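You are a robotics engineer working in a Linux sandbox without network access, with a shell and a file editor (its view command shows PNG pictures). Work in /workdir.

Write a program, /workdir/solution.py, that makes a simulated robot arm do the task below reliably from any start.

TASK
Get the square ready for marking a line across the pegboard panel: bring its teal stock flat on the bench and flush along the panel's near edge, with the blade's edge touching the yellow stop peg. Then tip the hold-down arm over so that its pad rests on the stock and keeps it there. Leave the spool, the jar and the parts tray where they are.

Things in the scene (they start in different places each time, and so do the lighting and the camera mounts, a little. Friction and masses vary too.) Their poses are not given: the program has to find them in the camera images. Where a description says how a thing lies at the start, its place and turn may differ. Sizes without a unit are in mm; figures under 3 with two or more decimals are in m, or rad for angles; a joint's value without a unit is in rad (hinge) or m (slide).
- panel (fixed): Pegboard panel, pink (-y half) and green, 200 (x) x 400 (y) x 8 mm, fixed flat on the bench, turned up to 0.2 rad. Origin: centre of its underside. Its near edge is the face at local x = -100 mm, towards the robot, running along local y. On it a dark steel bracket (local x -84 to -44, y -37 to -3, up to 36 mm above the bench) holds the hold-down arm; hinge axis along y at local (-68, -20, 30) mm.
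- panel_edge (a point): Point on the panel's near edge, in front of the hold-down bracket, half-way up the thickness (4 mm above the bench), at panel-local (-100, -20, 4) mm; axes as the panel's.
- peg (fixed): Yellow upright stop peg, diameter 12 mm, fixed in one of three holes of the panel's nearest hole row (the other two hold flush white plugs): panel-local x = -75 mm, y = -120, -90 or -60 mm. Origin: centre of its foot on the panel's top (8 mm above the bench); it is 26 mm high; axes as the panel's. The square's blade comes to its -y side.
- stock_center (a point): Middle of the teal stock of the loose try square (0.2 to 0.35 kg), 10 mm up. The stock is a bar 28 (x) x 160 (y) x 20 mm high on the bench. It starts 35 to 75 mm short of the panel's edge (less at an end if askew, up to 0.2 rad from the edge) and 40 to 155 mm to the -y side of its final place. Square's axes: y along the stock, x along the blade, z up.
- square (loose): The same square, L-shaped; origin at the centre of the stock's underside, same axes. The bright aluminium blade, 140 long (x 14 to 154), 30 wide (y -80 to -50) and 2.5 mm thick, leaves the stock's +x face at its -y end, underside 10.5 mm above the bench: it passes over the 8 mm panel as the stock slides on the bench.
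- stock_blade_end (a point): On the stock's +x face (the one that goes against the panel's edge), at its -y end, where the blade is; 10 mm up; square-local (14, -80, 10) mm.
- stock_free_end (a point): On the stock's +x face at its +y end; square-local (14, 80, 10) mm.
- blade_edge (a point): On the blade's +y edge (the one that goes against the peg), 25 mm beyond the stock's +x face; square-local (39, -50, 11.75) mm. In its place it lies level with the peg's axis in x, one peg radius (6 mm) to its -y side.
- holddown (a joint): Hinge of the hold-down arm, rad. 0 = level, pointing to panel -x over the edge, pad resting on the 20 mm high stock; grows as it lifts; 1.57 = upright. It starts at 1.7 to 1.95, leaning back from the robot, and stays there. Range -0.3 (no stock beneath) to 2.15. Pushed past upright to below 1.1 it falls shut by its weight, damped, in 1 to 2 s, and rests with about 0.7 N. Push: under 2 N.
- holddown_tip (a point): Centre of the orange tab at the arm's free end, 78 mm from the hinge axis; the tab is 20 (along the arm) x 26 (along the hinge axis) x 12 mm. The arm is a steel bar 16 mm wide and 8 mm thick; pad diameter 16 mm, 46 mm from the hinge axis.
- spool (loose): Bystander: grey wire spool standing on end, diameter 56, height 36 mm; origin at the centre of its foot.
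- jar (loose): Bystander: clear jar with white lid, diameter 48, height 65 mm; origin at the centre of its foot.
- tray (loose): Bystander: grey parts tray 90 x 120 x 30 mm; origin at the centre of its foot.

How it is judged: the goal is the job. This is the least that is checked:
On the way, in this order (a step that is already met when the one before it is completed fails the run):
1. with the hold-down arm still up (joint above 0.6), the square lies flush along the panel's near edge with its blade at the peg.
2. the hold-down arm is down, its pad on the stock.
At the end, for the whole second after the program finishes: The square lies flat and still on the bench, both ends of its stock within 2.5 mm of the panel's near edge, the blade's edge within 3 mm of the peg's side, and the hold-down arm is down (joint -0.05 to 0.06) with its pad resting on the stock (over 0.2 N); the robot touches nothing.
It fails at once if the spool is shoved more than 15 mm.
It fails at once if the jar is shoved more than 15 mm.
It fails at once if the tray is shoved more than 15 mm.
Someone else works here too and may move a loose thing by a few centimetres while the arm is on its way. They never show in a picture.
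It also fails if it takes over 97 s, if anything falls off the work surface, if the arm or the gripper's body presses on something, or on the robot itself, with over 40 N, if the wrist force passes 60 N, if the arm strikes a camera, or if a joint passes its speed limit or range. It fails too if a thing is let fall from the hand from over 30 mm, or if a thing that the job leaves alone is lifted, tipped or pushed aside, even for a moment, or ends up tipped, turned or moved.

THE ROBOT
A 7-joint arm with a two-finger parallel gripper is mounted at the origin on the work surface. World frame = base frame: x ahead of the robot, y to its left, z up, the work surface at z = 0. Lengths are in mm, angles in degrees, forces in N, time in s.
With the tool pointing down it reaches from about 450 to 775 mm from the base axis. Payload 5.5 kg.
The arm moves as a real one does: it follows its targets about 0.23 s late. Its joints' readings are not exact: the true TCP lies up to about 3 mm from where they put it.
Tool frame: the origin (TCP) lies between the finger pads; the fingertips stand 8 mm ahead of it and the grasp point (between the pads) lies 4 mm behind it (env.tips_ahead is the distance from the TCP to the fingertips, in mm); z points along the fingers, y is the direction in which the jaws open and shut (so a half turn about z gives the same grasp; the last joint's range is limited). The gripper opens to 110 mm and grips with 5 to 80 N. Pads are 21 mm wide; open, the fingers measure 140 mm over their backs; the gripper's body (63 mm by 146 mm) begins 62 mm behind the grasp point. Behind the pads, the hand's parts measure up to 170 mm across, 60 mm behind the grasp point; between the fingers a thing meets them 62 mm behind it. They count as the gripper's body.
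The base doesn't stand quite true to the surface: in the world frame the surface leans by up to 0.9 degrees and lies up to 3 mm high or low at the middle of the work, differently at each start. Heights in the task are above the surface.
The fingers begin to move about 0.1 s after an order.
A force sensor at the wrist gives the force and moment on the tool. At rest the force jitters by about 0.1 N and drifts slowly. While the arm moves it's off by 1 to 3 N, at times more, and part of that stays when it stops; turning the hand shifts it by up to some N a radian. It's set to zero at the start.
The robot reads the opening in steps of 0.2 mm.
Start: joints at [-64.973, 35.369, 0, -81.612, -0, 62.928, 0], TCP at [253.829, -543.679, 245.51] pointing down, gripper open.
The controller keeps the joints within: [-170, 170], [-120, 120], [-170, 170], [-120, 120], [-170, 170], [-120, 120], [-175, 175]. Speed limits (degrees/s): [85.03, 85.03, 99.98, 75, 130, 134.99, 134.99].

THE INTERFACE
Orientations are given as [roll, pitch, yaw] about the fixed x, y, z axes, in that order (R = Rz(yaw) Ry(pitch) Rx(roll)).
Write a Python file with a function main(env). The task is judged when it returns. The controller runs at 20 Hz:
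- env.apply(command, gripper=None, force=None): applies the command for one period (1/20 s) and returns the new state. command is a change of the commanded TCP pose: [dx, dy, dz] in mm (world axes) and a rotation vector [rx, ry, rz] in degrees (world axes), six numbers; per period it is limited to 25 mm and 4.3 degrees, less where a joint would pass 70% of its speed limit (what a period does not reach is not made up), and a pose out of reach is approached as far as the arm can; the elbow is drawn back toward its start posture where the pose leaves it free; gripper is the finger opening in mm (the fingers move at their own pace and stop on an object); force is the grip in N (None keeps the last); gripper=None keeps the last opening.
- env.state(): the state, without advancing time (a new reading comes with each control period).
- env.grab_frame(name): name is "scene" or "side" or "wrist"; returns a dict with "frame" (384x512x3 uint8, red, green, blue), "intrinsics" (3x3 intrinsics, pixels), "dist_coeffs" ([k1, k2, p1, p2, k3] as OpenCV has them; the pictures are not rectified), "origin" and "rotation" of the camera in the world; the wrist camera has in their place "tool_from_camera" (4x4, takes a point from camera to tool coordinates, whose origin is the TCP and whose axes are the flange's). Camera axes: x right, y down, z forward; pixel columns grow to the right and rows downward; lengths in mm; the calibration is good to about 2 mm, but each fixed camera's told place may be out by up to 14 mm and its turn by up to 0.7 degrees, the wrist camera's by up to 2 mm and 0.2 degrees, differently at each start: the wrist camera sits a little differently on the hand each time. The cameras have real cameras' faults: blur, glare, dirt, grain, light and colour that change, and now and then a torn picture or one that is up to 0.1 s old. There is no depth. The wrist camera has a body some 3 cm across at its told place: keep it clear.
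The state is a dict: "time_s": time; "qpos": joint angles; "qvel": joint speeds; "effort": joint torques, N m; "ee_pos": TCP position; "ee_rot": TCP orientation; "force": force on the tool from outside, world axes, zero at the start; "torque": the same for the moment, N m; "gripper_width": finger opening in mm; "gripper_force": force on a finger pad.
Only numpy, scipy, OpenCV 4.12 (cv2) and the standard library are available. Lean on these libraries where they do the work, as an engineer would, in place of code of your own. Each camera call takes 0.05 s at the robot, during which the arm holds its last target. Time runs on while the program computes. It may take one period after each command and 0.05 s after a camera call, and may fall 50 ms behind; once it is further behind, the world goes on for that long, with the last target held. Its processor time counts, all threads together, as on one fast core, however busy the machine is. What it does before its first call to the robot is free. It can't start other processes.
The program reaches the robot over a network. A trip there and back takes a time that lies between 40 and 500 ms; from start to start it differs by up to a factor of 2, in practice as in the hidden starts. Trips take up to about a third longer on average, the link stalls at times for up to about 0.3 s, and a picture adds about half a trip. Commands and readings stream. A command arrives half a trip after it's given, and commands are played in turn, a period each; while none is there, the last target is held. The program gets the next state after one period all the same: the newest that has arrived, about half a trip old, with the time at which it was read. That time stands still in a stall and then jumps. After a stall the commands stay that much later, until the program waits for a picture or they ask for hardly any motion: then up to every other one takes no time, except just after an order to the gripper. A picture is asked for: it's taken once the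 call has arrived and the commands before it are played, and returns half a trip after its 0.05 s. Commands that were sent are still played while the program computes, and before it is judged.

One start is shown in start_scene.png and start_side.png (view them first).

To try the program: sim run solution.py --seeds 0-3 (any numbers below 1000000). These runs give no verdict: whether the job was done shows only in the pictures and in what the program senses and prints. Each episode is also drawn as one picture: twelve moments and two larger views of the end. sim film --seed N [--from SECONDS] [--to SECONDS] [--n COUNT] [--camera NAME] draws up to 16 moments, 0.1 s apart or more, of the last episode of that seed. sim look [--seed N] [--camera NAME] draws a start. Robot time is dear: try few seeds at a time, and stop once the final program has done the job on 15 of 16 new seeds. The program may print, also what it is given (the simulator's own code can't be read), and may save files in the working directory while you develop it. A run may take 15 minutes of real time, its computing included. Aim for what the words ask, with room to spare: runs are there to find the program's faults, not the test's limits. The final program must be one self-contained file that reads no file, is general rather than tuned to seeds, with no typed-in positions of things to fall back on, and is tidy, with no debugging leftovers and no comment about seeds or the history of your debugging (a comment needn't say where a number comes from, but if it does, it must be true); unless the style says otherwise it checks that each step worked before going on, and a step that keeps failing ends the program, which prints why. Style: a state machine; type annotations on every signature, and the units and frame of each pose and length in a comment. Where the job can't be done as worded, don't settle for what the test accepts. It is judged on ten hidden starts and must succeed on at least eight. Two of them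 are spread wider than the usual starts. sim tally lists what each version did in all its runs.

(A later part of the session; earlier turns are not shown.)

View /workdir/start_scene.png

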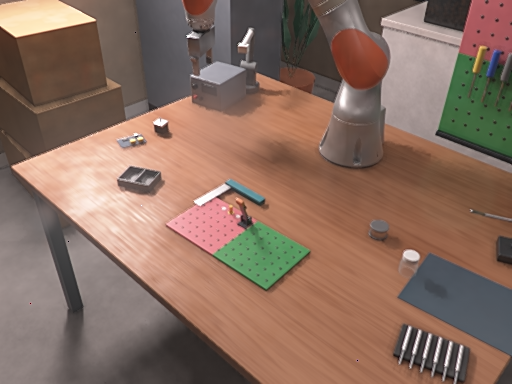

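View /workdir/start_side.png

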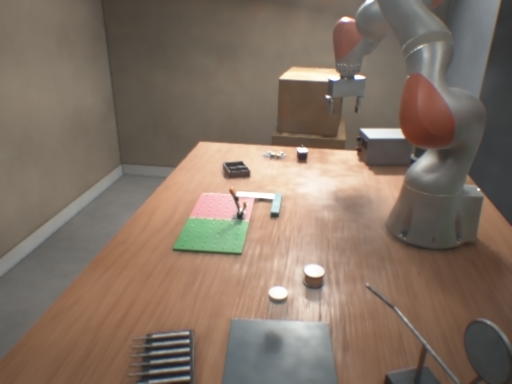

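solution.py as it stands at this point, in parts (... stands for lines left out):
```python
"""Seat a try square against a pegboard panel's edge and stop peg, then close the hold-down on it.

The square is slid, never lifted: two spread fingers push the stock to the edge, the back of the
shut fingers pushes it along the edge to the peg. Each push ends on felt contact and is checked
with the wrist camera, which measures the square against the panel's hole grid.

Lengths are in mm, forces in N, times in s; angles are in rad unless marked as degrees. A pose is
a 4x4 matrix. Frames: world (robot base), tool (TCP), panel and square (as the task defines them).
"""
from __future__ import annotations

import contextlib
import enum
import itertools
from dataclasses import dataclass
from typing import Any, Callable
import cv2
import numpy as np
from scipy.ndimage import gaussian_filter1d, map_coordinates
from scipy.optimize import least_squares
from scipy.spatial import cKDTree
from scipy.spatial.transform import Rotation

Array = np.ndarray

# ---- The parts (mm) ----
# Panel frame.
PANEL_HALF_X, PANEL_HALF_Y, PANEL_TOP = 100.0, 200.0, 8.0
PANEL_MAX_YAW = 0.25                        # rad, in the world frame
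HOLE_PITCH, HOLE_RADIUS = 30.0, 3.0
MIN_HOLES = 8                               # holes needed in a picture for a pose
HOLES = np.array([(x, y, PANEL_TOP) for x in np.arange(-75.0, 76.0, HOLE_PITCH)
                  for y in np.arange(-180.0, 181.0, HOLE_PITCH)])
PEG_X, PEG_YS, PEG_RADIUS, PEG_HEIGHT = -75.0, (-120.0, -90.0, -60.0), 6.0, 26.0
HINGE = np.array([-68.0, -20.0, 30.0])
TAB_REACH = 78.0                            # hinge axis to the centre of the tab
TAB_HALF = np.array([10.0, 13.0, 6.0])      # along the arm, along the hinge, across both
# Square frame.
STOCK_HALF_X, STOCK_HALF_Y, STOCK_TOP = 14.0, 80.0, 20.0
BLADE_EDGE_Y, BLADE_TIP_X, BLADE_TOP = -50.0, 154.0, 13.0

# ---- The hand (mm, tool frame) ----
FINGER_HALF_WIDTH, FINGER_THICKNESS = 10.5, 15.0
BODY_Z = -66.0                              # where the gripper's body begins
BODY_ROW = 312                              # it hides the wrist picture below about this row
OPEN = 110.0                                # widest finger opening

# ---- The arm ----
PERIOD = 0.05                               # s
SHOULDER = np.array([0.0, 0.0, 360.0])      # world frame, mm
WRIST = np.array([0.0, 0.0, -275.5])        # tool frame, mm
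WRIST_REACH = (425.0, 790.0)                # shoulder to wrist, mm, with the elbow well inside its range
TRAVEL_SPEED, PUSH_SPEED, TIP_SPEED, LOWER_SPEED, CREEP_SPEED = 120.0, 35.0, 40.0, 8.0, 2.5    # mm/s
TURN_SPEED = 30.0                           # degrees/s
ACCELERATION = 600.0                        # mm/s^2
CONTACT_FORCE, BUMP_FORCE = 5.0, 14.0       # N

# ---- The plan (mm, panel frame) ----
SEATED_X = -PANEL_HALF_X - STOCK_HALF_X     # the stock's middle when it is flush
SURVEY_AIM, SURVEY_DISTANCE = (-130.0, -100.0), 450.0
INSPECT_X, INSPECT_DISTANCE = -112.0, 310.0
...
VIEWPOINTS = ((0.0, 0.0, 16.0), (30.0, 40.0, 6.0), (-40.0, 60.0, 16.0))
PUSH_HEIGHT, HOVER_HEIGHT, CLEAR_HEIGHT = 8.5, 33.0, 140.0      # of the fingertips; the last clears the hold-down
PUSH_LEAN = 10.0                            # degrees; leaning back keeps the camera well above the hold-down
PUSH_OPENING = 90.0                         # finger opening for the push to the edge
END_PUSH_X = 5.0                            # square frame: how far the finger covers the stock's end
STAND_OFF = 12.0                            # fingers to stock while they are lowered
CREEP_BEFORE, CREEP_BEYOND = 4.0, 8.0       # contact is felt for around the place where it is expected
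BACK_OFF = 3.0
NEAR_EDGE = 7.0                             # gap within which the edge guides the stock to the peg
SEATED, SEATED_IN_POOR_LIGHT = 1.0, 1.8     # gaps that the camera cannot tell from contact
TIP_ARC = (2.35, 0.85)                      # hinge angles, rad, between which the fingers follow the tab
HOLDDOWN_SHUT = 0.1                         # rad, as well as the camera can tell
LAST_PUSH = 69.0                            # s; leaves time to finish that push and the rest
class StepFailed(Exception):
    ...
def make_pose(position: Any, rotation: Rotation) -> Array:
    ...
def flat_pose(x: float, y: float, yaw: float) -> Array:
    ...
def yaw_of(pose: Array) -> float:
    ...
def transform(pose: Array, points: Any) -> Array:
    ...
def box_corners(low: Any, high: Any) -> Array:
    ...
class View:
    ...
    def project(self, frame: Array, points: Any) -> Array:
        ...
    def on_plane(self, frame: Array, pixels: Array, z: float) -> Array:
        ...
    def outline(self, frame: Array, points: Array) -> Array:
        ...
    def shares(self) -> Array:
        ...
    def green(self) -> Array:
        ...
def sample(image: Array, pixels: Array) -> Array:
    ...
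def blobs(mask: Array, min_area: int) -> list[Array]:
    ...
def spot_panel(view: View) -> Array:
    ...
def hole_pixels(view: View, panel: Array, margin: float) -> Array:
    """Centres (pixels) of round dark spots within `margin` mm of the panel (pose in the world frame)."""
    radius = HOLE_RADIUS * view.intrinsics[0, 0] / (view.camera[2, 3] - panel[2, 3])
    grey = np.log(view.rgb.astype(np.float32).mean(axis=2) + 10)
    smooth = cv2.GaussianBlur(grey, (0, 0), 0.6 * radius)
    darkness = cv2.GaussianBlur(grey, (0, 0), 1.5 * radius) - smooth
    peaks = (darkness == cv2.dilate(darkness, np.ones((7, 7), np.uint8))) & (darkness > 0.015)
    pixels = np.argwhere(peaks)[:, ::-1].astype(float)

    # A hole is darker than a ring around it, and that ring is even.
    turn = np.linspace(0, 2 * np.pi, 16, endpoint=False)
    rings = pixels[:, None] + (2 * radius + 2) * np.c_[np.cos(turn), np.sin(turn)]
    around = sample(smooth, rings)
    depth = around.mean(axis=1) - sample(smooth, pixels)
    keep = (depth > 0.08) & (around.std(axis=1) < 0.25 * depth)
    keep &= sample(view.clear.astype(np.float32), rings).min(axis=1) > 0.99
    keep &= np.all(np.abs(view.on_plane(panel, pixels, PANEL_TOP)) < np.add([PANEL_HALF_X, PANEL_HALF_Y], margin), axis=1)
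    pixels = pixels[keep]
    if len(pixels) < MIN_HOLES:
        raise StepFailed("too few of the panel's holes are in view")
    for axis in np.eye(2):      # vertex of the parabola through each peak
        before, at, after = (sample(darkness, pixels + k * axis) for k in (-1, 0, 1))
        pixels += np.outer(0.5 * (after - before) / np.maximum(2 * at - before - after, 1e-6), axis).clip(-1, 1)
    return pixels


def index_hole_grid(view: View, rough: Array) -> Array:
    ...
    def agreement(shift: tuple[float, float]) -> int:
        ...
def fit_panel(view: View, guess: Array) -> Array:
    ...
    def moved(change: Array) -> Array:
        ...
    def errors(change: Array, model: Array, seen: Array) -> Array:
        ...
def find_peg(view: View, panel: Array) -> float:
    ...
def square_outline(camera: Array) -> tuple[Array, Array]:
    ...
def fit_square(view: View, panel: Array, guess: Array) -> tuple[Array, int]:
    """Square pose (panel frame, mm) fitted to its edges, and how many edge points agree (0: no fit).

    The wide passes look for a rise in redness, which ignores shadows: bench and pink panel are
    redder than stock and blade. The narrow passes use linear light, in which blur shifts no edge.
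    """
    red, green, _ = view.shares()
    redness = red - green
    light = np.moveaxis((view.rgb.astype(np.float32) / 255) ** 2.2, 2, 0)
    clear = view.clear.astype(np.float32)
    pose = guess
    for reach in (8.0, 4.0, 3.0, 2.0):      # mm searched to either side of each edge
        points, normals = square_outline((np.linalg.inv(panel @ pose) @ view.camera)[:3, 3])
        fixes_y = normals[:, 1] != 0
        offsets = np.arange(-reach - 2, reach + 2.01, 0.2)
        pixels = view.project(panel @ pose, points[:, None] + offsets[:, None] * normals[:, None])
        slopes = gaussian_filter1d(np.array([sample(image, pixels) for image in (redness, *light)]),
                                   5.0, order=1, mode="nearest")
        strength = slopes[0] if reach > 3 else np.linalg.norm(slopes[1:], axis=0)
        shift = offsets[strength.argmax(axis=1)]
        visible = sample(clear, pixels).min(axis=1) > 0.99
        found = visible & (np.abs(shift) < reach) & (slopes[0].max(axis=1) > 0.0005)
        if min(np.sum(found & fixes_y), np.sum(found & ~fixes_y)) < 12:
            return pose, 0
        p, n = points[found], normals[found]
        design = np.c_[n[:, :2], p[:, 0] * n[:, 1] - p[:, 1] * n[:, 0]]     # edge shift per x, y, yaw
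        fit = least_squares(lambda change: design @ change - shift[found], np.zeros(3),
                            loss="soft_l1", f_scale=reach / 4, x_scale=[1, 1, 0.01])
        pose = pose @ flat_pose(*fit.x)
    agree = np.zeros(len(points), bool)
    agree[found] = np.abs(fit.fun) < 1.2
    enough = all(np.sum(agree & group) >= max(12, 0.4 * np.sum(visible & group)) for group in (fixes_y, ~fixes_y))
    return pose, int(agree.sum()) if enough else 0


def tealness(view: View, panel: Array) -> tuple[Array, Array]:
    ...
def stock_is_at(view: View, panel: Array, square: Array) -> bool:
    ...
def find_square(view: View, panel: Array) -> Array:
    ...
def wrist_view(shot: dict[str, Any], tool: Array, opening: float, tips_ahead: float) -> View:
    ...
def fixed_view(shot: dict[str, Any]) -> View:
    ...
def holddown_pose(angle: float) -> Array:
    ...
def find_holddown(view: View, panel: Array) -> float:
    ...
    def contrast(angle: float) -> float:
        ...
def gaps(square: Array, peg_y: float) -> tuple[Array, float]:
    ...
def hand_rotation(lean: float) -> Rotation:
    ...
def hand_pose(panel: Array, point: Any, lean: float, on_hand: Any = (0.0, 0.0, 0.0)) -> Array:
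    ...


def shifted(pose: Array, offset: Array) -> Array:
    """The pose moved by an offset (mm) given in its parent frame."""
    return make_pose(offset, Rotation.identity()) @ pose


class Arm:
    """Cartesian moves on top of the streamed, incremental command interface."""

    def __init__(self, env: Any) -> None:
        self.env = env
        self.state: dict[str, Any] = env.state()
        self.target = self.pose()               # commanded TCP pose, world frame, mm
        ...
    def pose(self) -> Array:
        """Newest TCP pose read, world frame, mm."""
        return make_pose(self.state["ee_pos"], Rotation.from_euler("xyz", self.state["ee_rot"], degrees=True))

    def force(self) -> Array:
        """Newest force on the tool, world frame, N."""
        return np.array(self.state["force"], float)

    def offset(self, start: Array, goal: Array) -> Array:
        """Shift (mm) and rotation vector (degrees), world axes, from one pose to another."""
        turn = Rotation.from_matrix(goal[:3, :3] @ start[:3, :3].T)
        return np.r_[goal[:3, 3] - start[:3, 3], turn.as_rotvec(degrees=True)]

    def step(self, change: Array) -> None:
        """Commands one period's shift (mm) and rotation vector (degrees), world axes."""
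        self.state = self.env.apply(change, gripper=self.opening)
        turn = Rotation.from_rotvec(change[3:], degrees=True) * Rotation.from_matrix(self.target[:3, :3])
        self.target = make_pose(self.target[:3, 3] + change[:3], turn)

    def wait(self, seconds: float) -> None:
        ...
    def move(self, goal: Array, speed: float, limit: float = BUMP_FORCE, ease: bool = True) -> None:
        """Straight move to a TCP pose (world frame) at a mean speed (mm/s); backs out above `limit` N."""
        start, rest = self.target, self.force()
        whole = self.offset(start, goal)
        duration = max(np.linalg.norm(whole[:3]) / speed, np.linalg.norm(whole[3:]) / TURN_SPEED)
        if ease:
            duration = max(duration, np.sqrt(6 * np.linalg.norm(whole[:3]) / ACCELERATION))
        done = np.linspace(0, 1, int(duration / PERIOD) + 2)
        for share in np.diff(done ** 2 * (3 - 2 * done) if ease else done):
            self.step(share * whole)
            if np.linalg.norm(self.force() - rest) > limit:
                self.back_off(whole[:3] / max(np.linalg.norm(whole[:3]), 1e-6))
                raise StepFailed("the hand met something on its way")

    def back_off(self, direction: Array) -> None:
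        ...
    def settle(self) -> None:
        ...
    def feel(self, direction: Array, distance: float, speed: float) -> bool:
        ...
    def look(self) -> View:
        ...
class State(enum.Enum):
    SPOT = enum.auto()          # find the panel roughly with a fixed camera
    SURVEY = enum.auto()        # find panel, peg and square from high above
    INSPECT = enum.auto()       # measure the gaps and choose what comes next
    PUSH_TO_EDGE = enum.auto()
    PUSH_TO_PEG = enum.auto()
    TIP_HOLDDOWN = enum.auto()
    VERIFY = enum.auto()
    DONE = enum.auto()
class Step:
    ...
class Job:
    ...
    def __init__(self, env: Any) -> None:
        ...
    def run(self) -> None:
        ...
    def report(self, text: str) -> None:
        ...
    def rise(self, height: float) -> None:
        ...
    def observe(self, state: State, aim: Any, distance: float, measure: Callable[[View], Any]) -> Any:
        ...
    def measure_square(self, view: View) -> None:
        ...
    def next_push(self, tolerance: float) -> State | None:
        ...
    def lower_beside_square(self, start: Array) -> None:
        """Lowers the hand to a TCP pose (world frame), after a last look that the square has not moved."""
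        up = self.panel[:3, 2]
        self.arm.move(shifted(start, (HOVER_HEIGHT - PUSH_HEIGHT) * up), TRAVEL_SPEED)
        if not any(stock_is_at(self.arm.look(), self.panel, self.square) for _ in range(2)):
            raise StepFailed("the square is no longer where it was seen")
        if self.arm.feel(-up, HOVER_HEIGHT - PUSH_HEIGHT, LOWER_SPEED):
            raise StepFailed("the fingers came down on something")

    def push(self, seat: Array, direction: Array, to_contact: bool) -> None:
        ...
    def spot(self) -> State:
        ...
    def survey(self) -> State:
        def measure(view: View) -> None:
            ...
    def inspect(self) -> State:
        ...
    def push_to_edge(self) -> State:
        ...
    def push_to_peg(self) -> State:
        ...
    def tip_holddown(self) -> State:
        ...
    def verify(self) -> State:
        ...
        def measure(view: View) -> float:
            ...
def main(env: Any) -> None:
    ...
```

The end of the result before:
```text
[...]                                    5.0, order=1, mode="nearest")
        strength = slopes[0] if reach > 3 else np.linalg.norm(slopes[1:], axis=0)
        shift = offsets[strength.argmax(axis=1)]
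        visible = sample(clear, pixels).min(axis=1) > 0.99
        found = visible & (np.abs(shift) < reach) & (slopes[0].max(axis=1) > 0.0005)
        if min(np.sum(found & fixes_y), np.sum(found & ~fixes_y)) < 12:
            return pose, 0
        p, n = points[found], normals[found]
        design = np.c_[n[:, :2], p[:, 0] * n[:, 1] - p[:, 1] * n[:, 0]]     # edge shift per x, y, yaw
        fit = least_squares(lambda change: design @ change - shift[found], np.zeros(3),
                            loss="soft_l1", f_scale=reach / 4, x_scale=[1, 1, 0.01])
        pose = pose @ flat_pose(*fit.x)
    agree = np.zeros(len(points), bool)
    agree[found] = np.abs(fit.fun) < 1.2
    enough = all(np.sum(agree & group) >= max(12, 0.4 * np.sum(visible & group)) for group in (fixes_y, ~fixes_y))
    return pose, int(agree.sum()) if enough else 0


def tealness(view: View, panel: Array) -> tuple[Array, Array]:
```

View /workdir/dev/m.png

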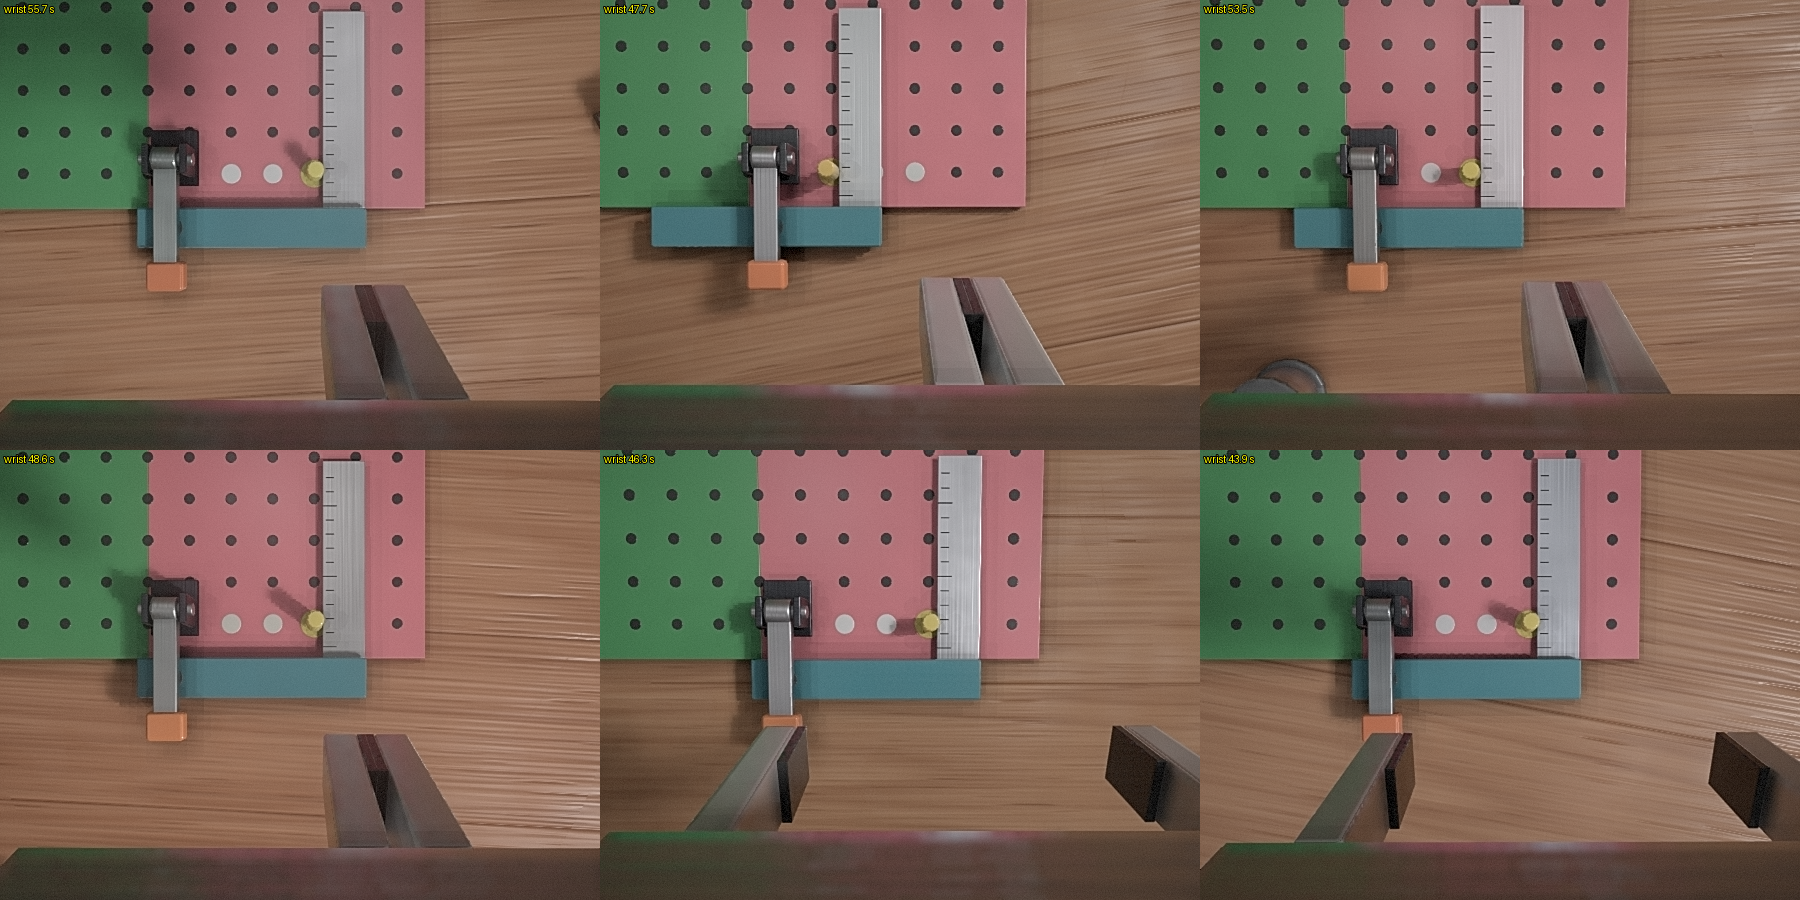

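```bash
cd /workdir; python3 - <<'E'
s=open('solution.py').read()
def rep(a,b):
    global s
    assert s.count(a)==1,(a,s.count(a)); s=s.replace(a,b)
rep('''        """Straight move to a TCP pose (world frame) at a mean speed (mm/s); backs out above `limit` N."""''',
'''        """Moves to a TCP pose (world frame) at a mean speed (mm/s); backs out above `limit` N.

        The path is straight, except that it bends outward where the elbow would fold too far.
        """''')
rep('''        done = np.linspace(0, 1, int(duration / PERIOD) + 2)
        for share in np.diff(done ** 2 * (3 - 2 * done) if ease else done):
            self.step(share * whole)
''','''        times = np.linspace(0, 1, int(duration / PERIOD) + 2)[1:]
        for share in times ** 2 * (3 - 2 * times) if ease else times:
            self.step(self.offset(self.target, away_from_base(self.advanced(start, share * whole))))
''')
rep('''    def offset(self, start: Array, goal: Array) -> Array:
''','''    @staticmethod
    def offset(start: Array, goal: Array) -> Array:
''')
rep('''    def step(self, change''','''    @staticmethod
    def advanced(start: Array, change: Array) -> Array:
        """A pose (world frame) after a shift (mm) and a rotation vector (degrees), world axes."""
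        turn = Rotation.from_rotvec(change[3:], degrees=True) * Rotation.from_matrix(start[:3, :3])
        return make_pose(start[:3, 3] + change[:3], turn)

    def step(self, change''')
rep('''        turn = Rotation.from_rotvec(change[3:], degrees=True) * Rotation.from_matrix(self.target[:3, :3])
        self.target = make_pose(self.target[:3, 3] + change[:3], turn)
''','''        self.target = self.advanced(self.target, change)
''')
rep('''class Arm:''','''def away_from_base(pose: Array) -> Array:
    """A TCP pose (world frame), moved level and outward if its wrist is too near the shoulder."""
    x, y, z = transform(pose, WRIST) - SHOULDER
    lacking = np.sqrt(max(WRIST_NEAREST ** 2 - z ** 2, 0)) / np.hypot(x, y) - 1
    return shifted(pose, max(lacking, 0) * np.array([x, y, 0]))


class Arm:''')
rep("WRIST_REACH = (425.0, 790.0)                # shoulder to wrist, mm, with the elbow well inside its range\n",
"WRIST_REACH = (426.0, 790.0)                # shoulder to wrist, mm, at the places the hand is sent to\nWRIST_NEAREST = 421.0                       # the same on the way there; keeps the elbow inside its range\n")
rep('''        fit = least_squares(lambda change: design @ change - shift[found], np.zeros(3),
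                            loss="soft_l1", f_scale=reach / 4, x_scale=[1, 1, 0.01])
''','''        fit = least_squares(misfit, np.zeros(3), loss="soft_l1", f_scale=reach / 4, x_scale=[1, 1, 0.01],
                            args=(design, shift[found]))
''')
rep('''    red, green, _ = view.shares()
    redness''','''    def misfit(change: Array, design: Array, seen: Array) -> Array:
        return design @ change - seen

    red, green, _ = view.shares()
    redness''')
rep('''        if not any(stock_is_at''','''        if not any(stock_is_at''')
rep('''    keep &= np.all(np.abs(view.on_plane(panel, pixels, PANEL_TOP)) < np.add([PANEL_HALF_X, PANEL_HALF_Y], margin), axis=1)
''','''    keep &= np.all(np.abs(view.on_plane(panel, pixels, PANEL_TOP)) - margin < [PANEL_HALF_X, PANEL_HALF_Y], axis=1)
''')
rep("Each push ends on felt contact and is checked\nwith the wrist camera, which measures the square against the panel's hole grid.","The last millimetres are felt for by force, and\neach push is checked with the wrist camera, which measures the square against the panel's hole grid.")
rep("# ---- The parts (mm) ----\n# Panel frame.","# ---- The parts ----\n# Panel frame, mm.")
rep("# Square frame.","# Square frame, mm.")
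open('solution.py','w').write(s)
E
awk 'length>120' solution.py; cat solution.py dev/hook.py > dev/run.py; sim run dev/run.py --seeds 32; python3 - <<'E'
import pickle,numpy as np
log,p=pickle.load(open('/workdir/dev/r_23683.pkl','rb'))
q=np.array([s['qpos'] for _,_,s in log]); print(q.min(0).round(1),q.max(0).round(1), max(np.linalg.norm(s['force']) for _,_,s in log[:180]))
E
```

```text
seed 32: ran (49.13 s, 0.46 s of it while the program computed)
  peaks (forces smoothed over 0.04 s; joint_speed as a share of its limit): {'wrist_N': 9.91, 'joint_speed': 0.59}
  printed:
    [  6.8 s] panel at (617, 235) mm, turned -0.08 rad; peg at y = -90
    [  6.8 s] gaps: blade end 64.8, free end 71.7, peg 116.7 mm
    [ 21.3 s] gaps: blade end -0.3, free end -0.2, peg 122.9 mm
    [ 37.1 s] gaps: blade end -0.4, free end -0.2, peg 0.2 mm
    [ 47.6 s] hold-down at -0.02 rad
    [ 47.6 s] gaps: blade end -0.4, free end -0.3, peg 0.4 mm
    [ 47.6 s] done: the square is seated and held down
    log 23683
seed 32 drawn, picture: /workdir/pics/film_19_32.png
1 run
[ -65.     3.6  -12.6 -118.3  -10.8    9.    -2.3] [ 33.5  53.8  22.3 -72.3   2.5  62.9  31.6] 2.8889874331991083
```

```bash
cd /workdir; sim run solution.py --seeds 1000-1003; sim run solution.py --seeds 1004-1007
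```

```text
seed 1000: ran (48.38 s, 0.44 s of it while the program computed)
  peaks (forces smoothed over 0.04 s; joint_speed as a share of its limit): {'wrist_N': 12.75, 'joint_speed': 0.68}
  printed:
    [  7.1 s] panel at (687, 226) mm, turned -0.13 rad; peg at y = -60
    [  7.1 s] gaps: blade end 59.2, free end 37.3, peg 115.8 mm
    [ 20.7 s] gaps: blade end -0.1, free end -0.0, peg 102.9 mm
    [ 36.3 s] gaps: blade end -0.2, free end -0.2, peg 0.6 mm
    [ 46.9 s] hold-down at 0.02 rad
    [ 46.9 s] gaps: blade end -0.3, free end -0.3, peg 0.9 mm
    [ 46.9 s] done: the square is seated and held down
seed 1001: ran (49.16 s, 0.38 s of it while the program computed)
  peaks (forces smoothed over 0.04 s; joint_speed as a share of its limit): {'wrist_N': 11.03, 'joint_speed': 0.64}
  printed:
    [  6.2 s] panel at (650, 111) mm, turned 0.13 rad; peg at y = -60
    [  6.2 s] gaps: blade end 45.4, free end 31.1, peg 156.8 mm
    [ 19.8 s] gaps: blade end -0.0, free end 0.1, peg 149.3 mm
    [ 37.2 s] gaps: blade end -0.2, free end 0.0, peg 0.0 mm
    [ 47.7 s] hold-down at 0.00 rad
    [ 47.7 s] gaps: blade end -0.4, free end 0.1, peg 0.3 mm
    [ 47.7 s] done: the square is seated and held down
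seed 1002: ran (47.59 s, 0.42 s of it while the program computed)
  peaks (forces smoothed over 0.04 s; joint_speed as a share of its limit): {'wrist_N': 13.4, 'joint_speed': 0.59}
  printed:
    [  5.6 s] panel at (643, 58) mm, turned -0.06 rad; peg at y = -90
    [  5.6 s] gaps: blade end 49.8, free end 34.3, peg 123.3 mm
    [ 19.7 s] gaps: blade end -0.1, free end 0.3, peg 114.6 mm
    [ 35.5 s] gaps: blade end -0.1, free end 0.3, peg 0.2 mm
    [ 46.1 s] hold-down at 0.00 rad
    [ 46.1 s] gaps: blade end 0.0, free end 0.1, peg 0.2 mm
    [ 46.1 s] done: the square is seated and held down
seed 1003: ran (48.09 s, 0.35 s of it while the program computed)
  peaks (forces smoothed over 0.04 s; joint_speed as a share of its limit): {'wrist_N': 12.67, 'joint_speed': 0.67}
  printed:
    [  6.2 s] panel at (706, 118) mm, turned 0.06 rad; peg at y = -90
    [  6.2 s] gaps: blade end 38.7, free end 69.0, peg 60.2 mm
    [ 20.4 s] gaps: blade end -0.1, free end 0.2, peg 82.5 mm
    [ 36.0 s] gaps: blade end -0.3, free end 0.1, peg 0.3 mm
    [ 46.6 s] hold-down at -0.02 rad
    [ 46.6 s] gaps: blade end -0.2, free end 0.0, peg 0.3 mm
    [ 46.6 s] done: the square is seated and held down
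seed 1000 drawn, picture: /workdir/pics/film_23_1000.png
seed 1001 drawn, picture: /workdir/pics/film_23_1001.png
seed 1002 drawn, picture: /workdir/pics/film_23_1002.png
seed 1003 drawn, picture: /workdir/pics/film_23_1003.png
4 run
seed 1004: ran (46.04 s, 0.38 s of it while the program computed)
  peaks (forces smoothed over 0.04 s; joint_speed as a share of its limit): {'wrist_N': 15.25, 'joint_speed': 0.6}
  printed:
    [  5.5 s] panel at (706, -26) mm, turned -0.06 rad; peg at y = -120
    [  5.5 s] gaps: blade end 36.7, free end 52.8, peg 30.8 mm
    [ 19.9 s] gaps: blade end 0.1, free end 0.3, peg 41.6 mm
    [ 33.8 s] gaps: blade end 0.0, free end 0.4, peg 0.2 mm
    [ 44.6 s] hold-down at 0.00 rad
    [ 44.6 s] gaps: blade end 0.0, free end 0.3, peg 0.3 mm
    [ 44.6 s] done: the square is seated and held down
seed 1005: ran (45.69 s, 0.37 s of it while the program computed)
  peaks (forces smoothed over 0.04 s; joint_speed as a share of its limit): {'wrist_N': 9.54, 'joint_speed': 0.6}
  printed:
    [  5.4 s] panel at (641, 61) mm, turned 0.04 rad; peg at y = -60
    [  5.4 s] gaps: blade end 67.1, free end 68.1, peg 110.0 mm
    [ 18.2 s] gaps: blade end -0.3, free end -0.1, peg 111.3 mm
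    [ 33.8 s] gaps: blade end -0.3, free end 0.1, peg 0.2 mm
    [ 44.2 s] hold-down at 0.02 rad
    [ 44.2 s] gaps: blade end -0.3, free end 0.0, peg 0.4 mm
    [ 44.2 s] done: the square is seated and held down
seed 1006: ran (44.42 s, 0.38 s of it while the program computed)
  peaks (forces smoothed over 0.04 s; joint_speed as a share of its limit): {'wrist_N': 8.93, 'joint_speed': 0.52}
  printed:
    [  5.7 s] panel at (613, 76) mm, turned -0.12 rad; peg at y = -90
    [  5.7 s] gaps: blade end 43.1, free end 61.3, peg 59.9 mm
    [ 18.7 s] gaps: blade end -0.7, free end -0.5, peg 73.2 mm
    [ 32.6 s] gaps: blade end -0.6, free end -0.5, peg 0.3 mm
    [ 43.0 s] hold-down at 0.02 rad
    [ 43.0 s] gaps: blade end -0.5, free end -0.7, peg 0.2 mm
    [ 43.0 s] done: the square is seated and held down
seed 1007: ran (46.17 s, 0.38 s of it while the program computed)
  peaks (forces smoothed over 0.04 s; joint_speed as a share of its limit): {'wrist_N': 15.22, 'joint_speed': 0.61}
  printed:
    [  6.3 s] panel at (680, 114) mm, turned -0.13 rad; peg at y = -120
    [  6.3 s] gaps: blade end 36.5, free end 44.7, peg 71.2 mm
    [ 19.4 s] gaps: blade end -0.2, free end -0.1, peg 77.1 mm
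    [ 34.0 s] gaps: blade end -0.3, free end -0.2, peg 0.3 mm
    [ 44.7 s] hold-down at 0.00 rad
    [ 44.7 s] gaps: blade end -0.3, free end -0.3, peg 0.2 mm
    [ 44.7 s] done: the square is seated and held down
seed 1004 drawn, picture: /workdir/pics/film_27_1004.png
seed 1005 drawn, picture: /workdir/pics/film_27_1005.png
seed 1006 drawn, picture: /workdir/pics/film_27_1006.png
seed 1007 drawn, picture: /workdir/pics/film_27_1007.png
4 run
```

```bash
cd /workdir; sim run solution.py --seeds 1008-1011; sim run solution.py --seeds 1012-1015; sim tally
python3 - <<'E'
import cv2,numpy as np,glob
fs=sorted(glob.glob('pics/film_*_10[01]?.png'),key=lambda f:f[-8:])
ims=[cv2.putText(cv2.imread(f)[735:995,30:480].copy(),f[-8:-4],(380,250),0,.7,(255,255,255),2) for f in fs]
cv2.imwrite('dev/m.png',np.vstack([np.hstack(ims[i:i+4]) for i in range(0,16,4)]))
E
```

View /workdir/dev/m.png

```text
seed 1008: ran (47.95 s, 0.43 s of it while the program computed)
  peaks (forces smoothed over 0.04 s; joint_speed as a share of its limit): {'wrist_N': 13.55, 'joint_speed': 0.51}
  printed:
    [  5.4 s] panel at (610, 45) mm, turned 0.18 rad; peg at y = -90
    [  5.4 s] gaps: blade end 54.3, free end 69.0, peg 99.7 mm
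    [ 19.6 s] gaps: blade end -0.7, free end -0.4, peg 111.0 mm
    [ 35.7 s] gaps: blade end -0.3, free end -0.1, peg 0.2 mm
    [ 46.5 s] hold-down at 0.02 rad
    [ 46.5 s] gaps: blade end -0.5, free end -0.2, peg 0.2 mm
    [ 46.5 s] done: the square is seated and held down
seed 1009: ran (48.71 s, 0.39 s of it while the program computed)
  peaks (forces smoothed over 0.04 s; joint_speed as a share of its limit): {'wrist_N': 13.81, 'joint_speed': 0.64}
  printed:
    [  6.8 s] panel at (661, 207) mm, turned -0.10 rad; peg at y = -90
    [  6.8 s] gaps: blade end 70.5, free end 39.6, peg 126.4 mm
    [ 21.7 s] gaps: blade end -0.2, free end 0.0, peg 106.5 mm
    [ 36.7 s] gaps: blade end -0.4, free end -0.1, peg 0.6 mm
    [ 47.2 s] hold-down at 0.00 rad
    [ 47.2 s] gaps: blade end -0.2, free end -0.2, peg 0.5 mm
    [ 47.2 s] done: the square is seated and held down
seed 1010: ran (47.18 s, 0.34 s of it while the program computed)
  peaks (forces smoothed over 0.04 s; joint_speed as a share of its limit): {'wrist_N': 9.63, 'joint_speed': 0.45}
  printed:
    [  5.8 s] panel at (596, 131) mm, turned 0.18 rad; peg at y = -120
    [  5.8 s] gaps: blade end 56.9, free end 87.1, peg 66.0 mm
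    [ 19.7 s] gaps: blade end 0.0, free end 0.1, peg 92.0 mm
    [ 35.1 s] gaps: blade end -0.3, free end 0.1, peg 0.3 mm
    [ 45.7 s] hold-down at 0.04 rad
    [ 45.7 s] gaps: blade end -0.0, free end 0.3, peg 0.2 mm
    [ 45.7 s] done: the square is seated and held down
seed 1011: ran (48.38 s, 0.42 s of it while the program computed)
  peaks (forces smoothed over 0.04 s; joint_speed as a share of its limit): {'wrist_N': 12.07, 'joint_speed': 0.62}
  printed:
    [  6.8 s] panel at (659, 175) mm, turned -0.18 rad; peg at y = -90
    [  6.8 s] gaps: blade end 46.6, free end 61.3, peg 81.4 mm
    [ 21.2 s] gaps: blade end -0.2, free end -0.2, peg 92.6 mm
    [ 36.3 s] gaps: blade end -0.3, free end -0.4, peg 0.3 mm
    [ 46.9 s] hold-down at 0.00 rad
    [ 46.9 s] gaps: blade end -0.2, free end -0.3, peg 0.5 mm
    [ 46.9 s] done: the square is seated and held down
seed 1008 drawn, picture: /workdir/pics/film_31_1008.png
seed 1009 drawn, picture: /workdir/pics/film_31_1009.png
seed 1010 drawn, picture: /workdir/pics/film_31_1010.png
seed 1011 drawn, picture: /workdir/pics/film_31_1011.png
4 run
seed 1012: ran (46.74 s, 0.36 s of it while the program computed)
  peaks (forces smoothed over 0.04 s; joint_speed as a share of its limit): {'wrist_N': 9.98, 'joint_speed': 0.66}
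  printed:
    [  5.5 s] panel at (694, 58) mm, turned 0.14 rad; peg at y = -60
    [  5.5 s] gaps: blade end 65.6, free end 72.0, peg 103.5 mm
    [ 19.6 s] gaps: blade end -0.1, free end -0.0, peg 109.4 mm
    [ 34.7 s] gaps: blade end -0.3, free end -0.3, peg 0.6 mm
    [ 45.3 s] hold-down at 0.00 rad
    [ 45.3 s] gaps: blade end -0.4, free end -0.2, peg 0.9 mm
    [ 45.3 s] done: the square is seated and held down
seed 1013: ran (46.62 s, 0.4 s of it while the program computed)
  peaks (forces smoothed over 0.04 s; joint_speed as a share of its limit): {'wrist_N': 8.75, 'joint_speed': 0.54}
  printed:
    [  5.9 s] panel at (606, 144) mm, turned -0.03 rad; peg at y = -90
    [  5.9 s] gaps: blade end 40.3, free end 61.5, peg 99.8 mm
    [ 19.7 s] gaps: blade end -0.2, free end -0.1, peg 114.7 mm
    [ 34.8 s] gaps: blade end -0.9, free end -0.2, peg 0.4 mm
    [ 45.2 s] hold-down at 0.02 rad
    [ 45.2 s] gaps: blade end -0.7, free end -0.2, peg 0.6 mm
    [ 45.2 s] done: the square is seated and held down
seed 1014: ran (48.12 s, 0.36 s of it while the program computed)
  peaks (forces smoothed over 0.04 s; joint_speed as a share of its limit): {'wrist_N': 14.86, 'joint_speed': 0.6}
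  printed:
    [  6.4 s] panel at (711, 111) mm, turned 0.19 rad; peg at y = -120
    [  6.4 s] gaps: blade end 22.0, free end 53.3, peg 49.6 mm
    [ 20.6 s] gaps: blade end 0.3, free end 0.5, peg 69.6 mm
    [ 35.5 s] gaps: blade end 0.1, free end 0.4, peg -0.0 mm
    [ 46.6 s] hold-down at 0.00 rad
    [ 46.6 s] gaps: blade end 0.2, free end 0.3, peg -0.1 mm
    [ 46.6 s] done: the square is seated and held down
seed 1015: ran (45.99 s, 0.39 s of it while the program computed)
  peaks (forces smoothed over 0.04 s; joint_speed as a share of its limit): {'wrist_N': 11.56, 'joint_speed': 0.62}
  printed:
    [  5.6 s] panel at (704, 6) mm, turned -0.18 rad; peg at y = -120
    [  5.6 s] gaps: blade end 64.5, free end 72.2, peg 43.3 mm
    [ 19.6 s] gaps: blade end -0.1, free end -0.3, peg 50.5 mm
    [ 33.9 s] gaps: blade end -0.2, free end -0.3, peg 0.1 mm
    [ 44.5 s] hold-down at -0.04 rad
    [ 44.5 s] gaps: blade end -0.2, free end -0.3, peg 0.1 mm
    [ 44.5 s] done: the square is seated and held down
seed 1012 drawn, picture: /workdir/pics/film_35_1012.png
seed 1013 drawn, picture: /workdir/pics/film_35_1013.png
seed 1014 drawn, picture: /workdir/pics/film_35_1014.png
seed 1015 drawn, picture: /workdir/pics/film_35_1015.png
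4 run
version 1, dev/probe.py: 1 runs, on seeds 1; peak wrist force 0 N, highest fall 0 mm, largest shift of a thing to be left alone 0 mm
version 2, dev/probe2.py: 4 runs, on seeds 1-4; peak wrist force 1 N, highest fall 0 mm, largest shift of a thing to be left alone 0 mm
version 3, dev/run.py: 1 runs, on seeds 2; peak wrist force 13 N, highest fall 0 mm, largest shift of a thing to be left alone 0 mm
version 4, dev/run.py: 4 runs, on seeds 12,24,29,35; peak wrist force 14 N, highest fall 0 mm, largest shift of a thing to be left alone 0 mm
version 5, dev/run.py: 4 runs, on seeds 12,24,35,45; peak wrist force 13 N, highest fall 0 mm, largest shift of a thing to be left alone 0 mm
version 6, dev/run.py: 3 runs, on seeds 28,32,38; peak wrist force 17 N, highest fall 0 mm, largest shift of a thing to be left alone 0 mm
version 7, dev/run2.py: 1 runs, on seeds 16; peak wrist force 15 N, highest fall 0 mm, largest shift of a thing to be left alone 0 mm
version 8, dev/run.py: 1 runs, on seeds 32; peak wrist force 10 N, highest fall 0 mm, largest shift of a thing to be left alone 0 mm
version 9, solution.py as it stands: 16 runs, on seeds 1000-1015; peak wrist force 15 N, highest fall 0 mm, largest shift of a thing to be left alone 0 mm
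```

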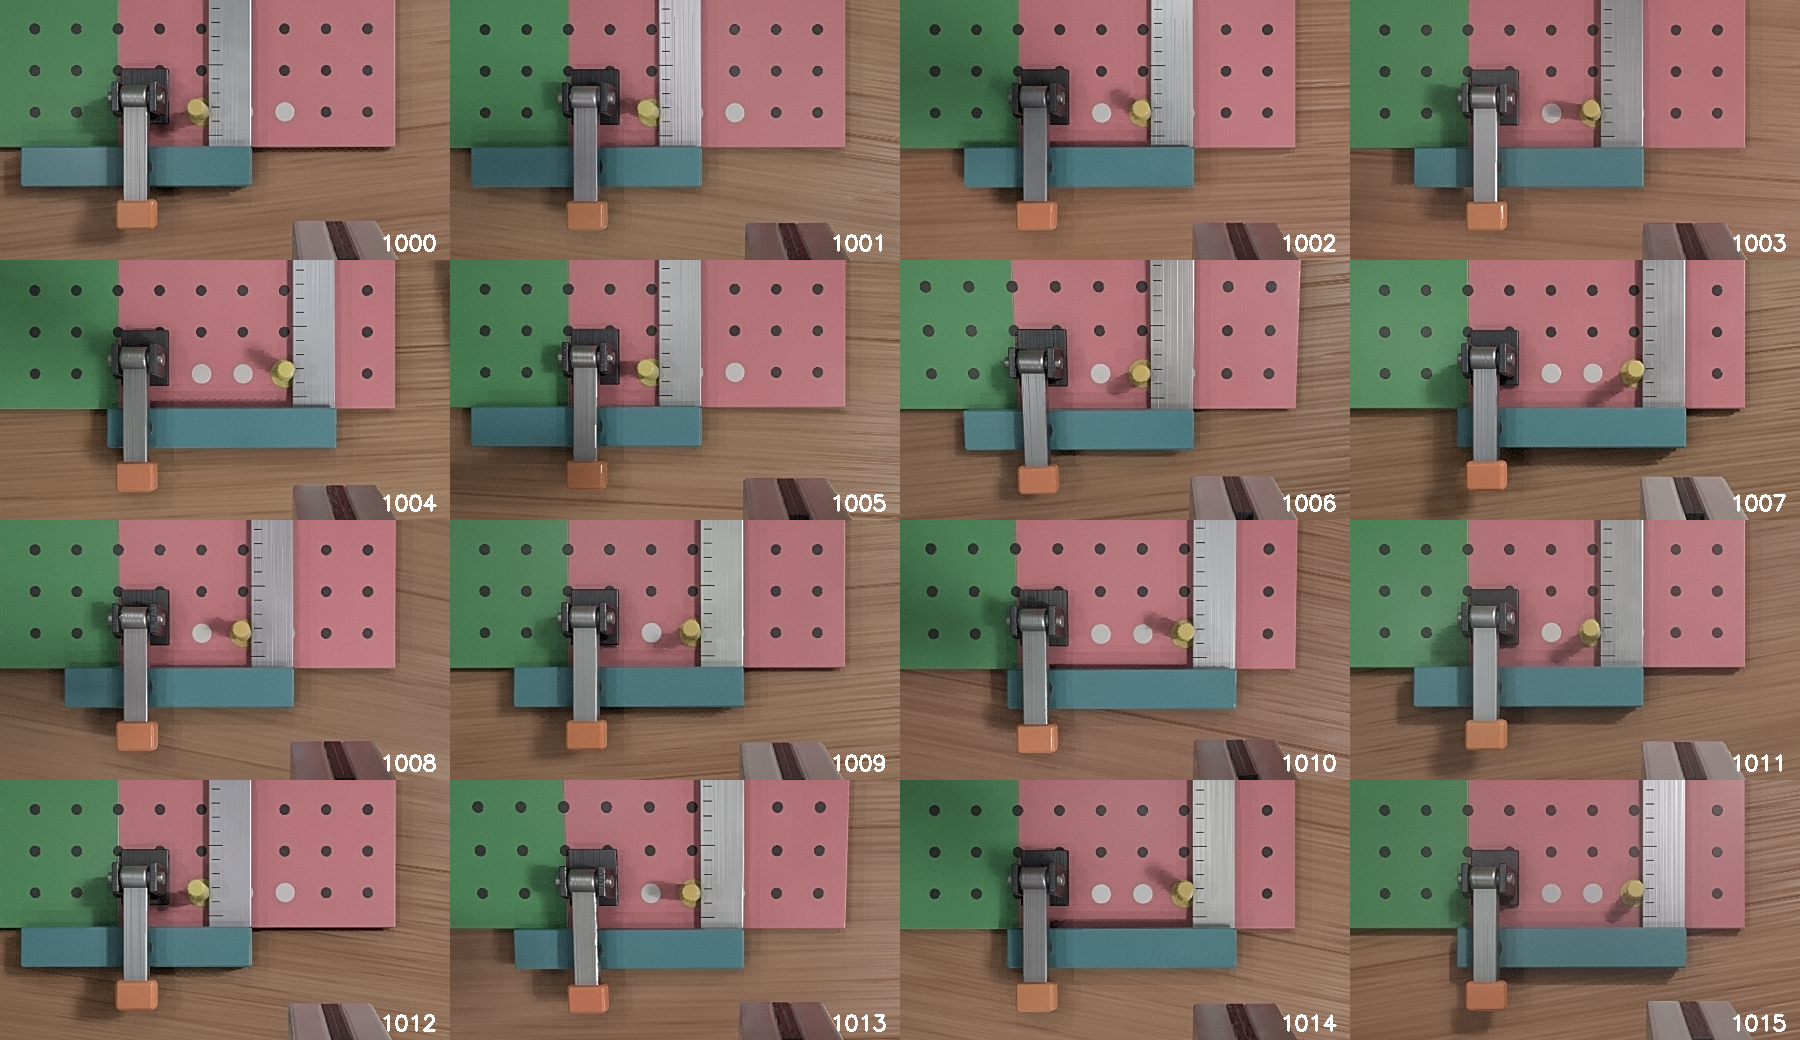

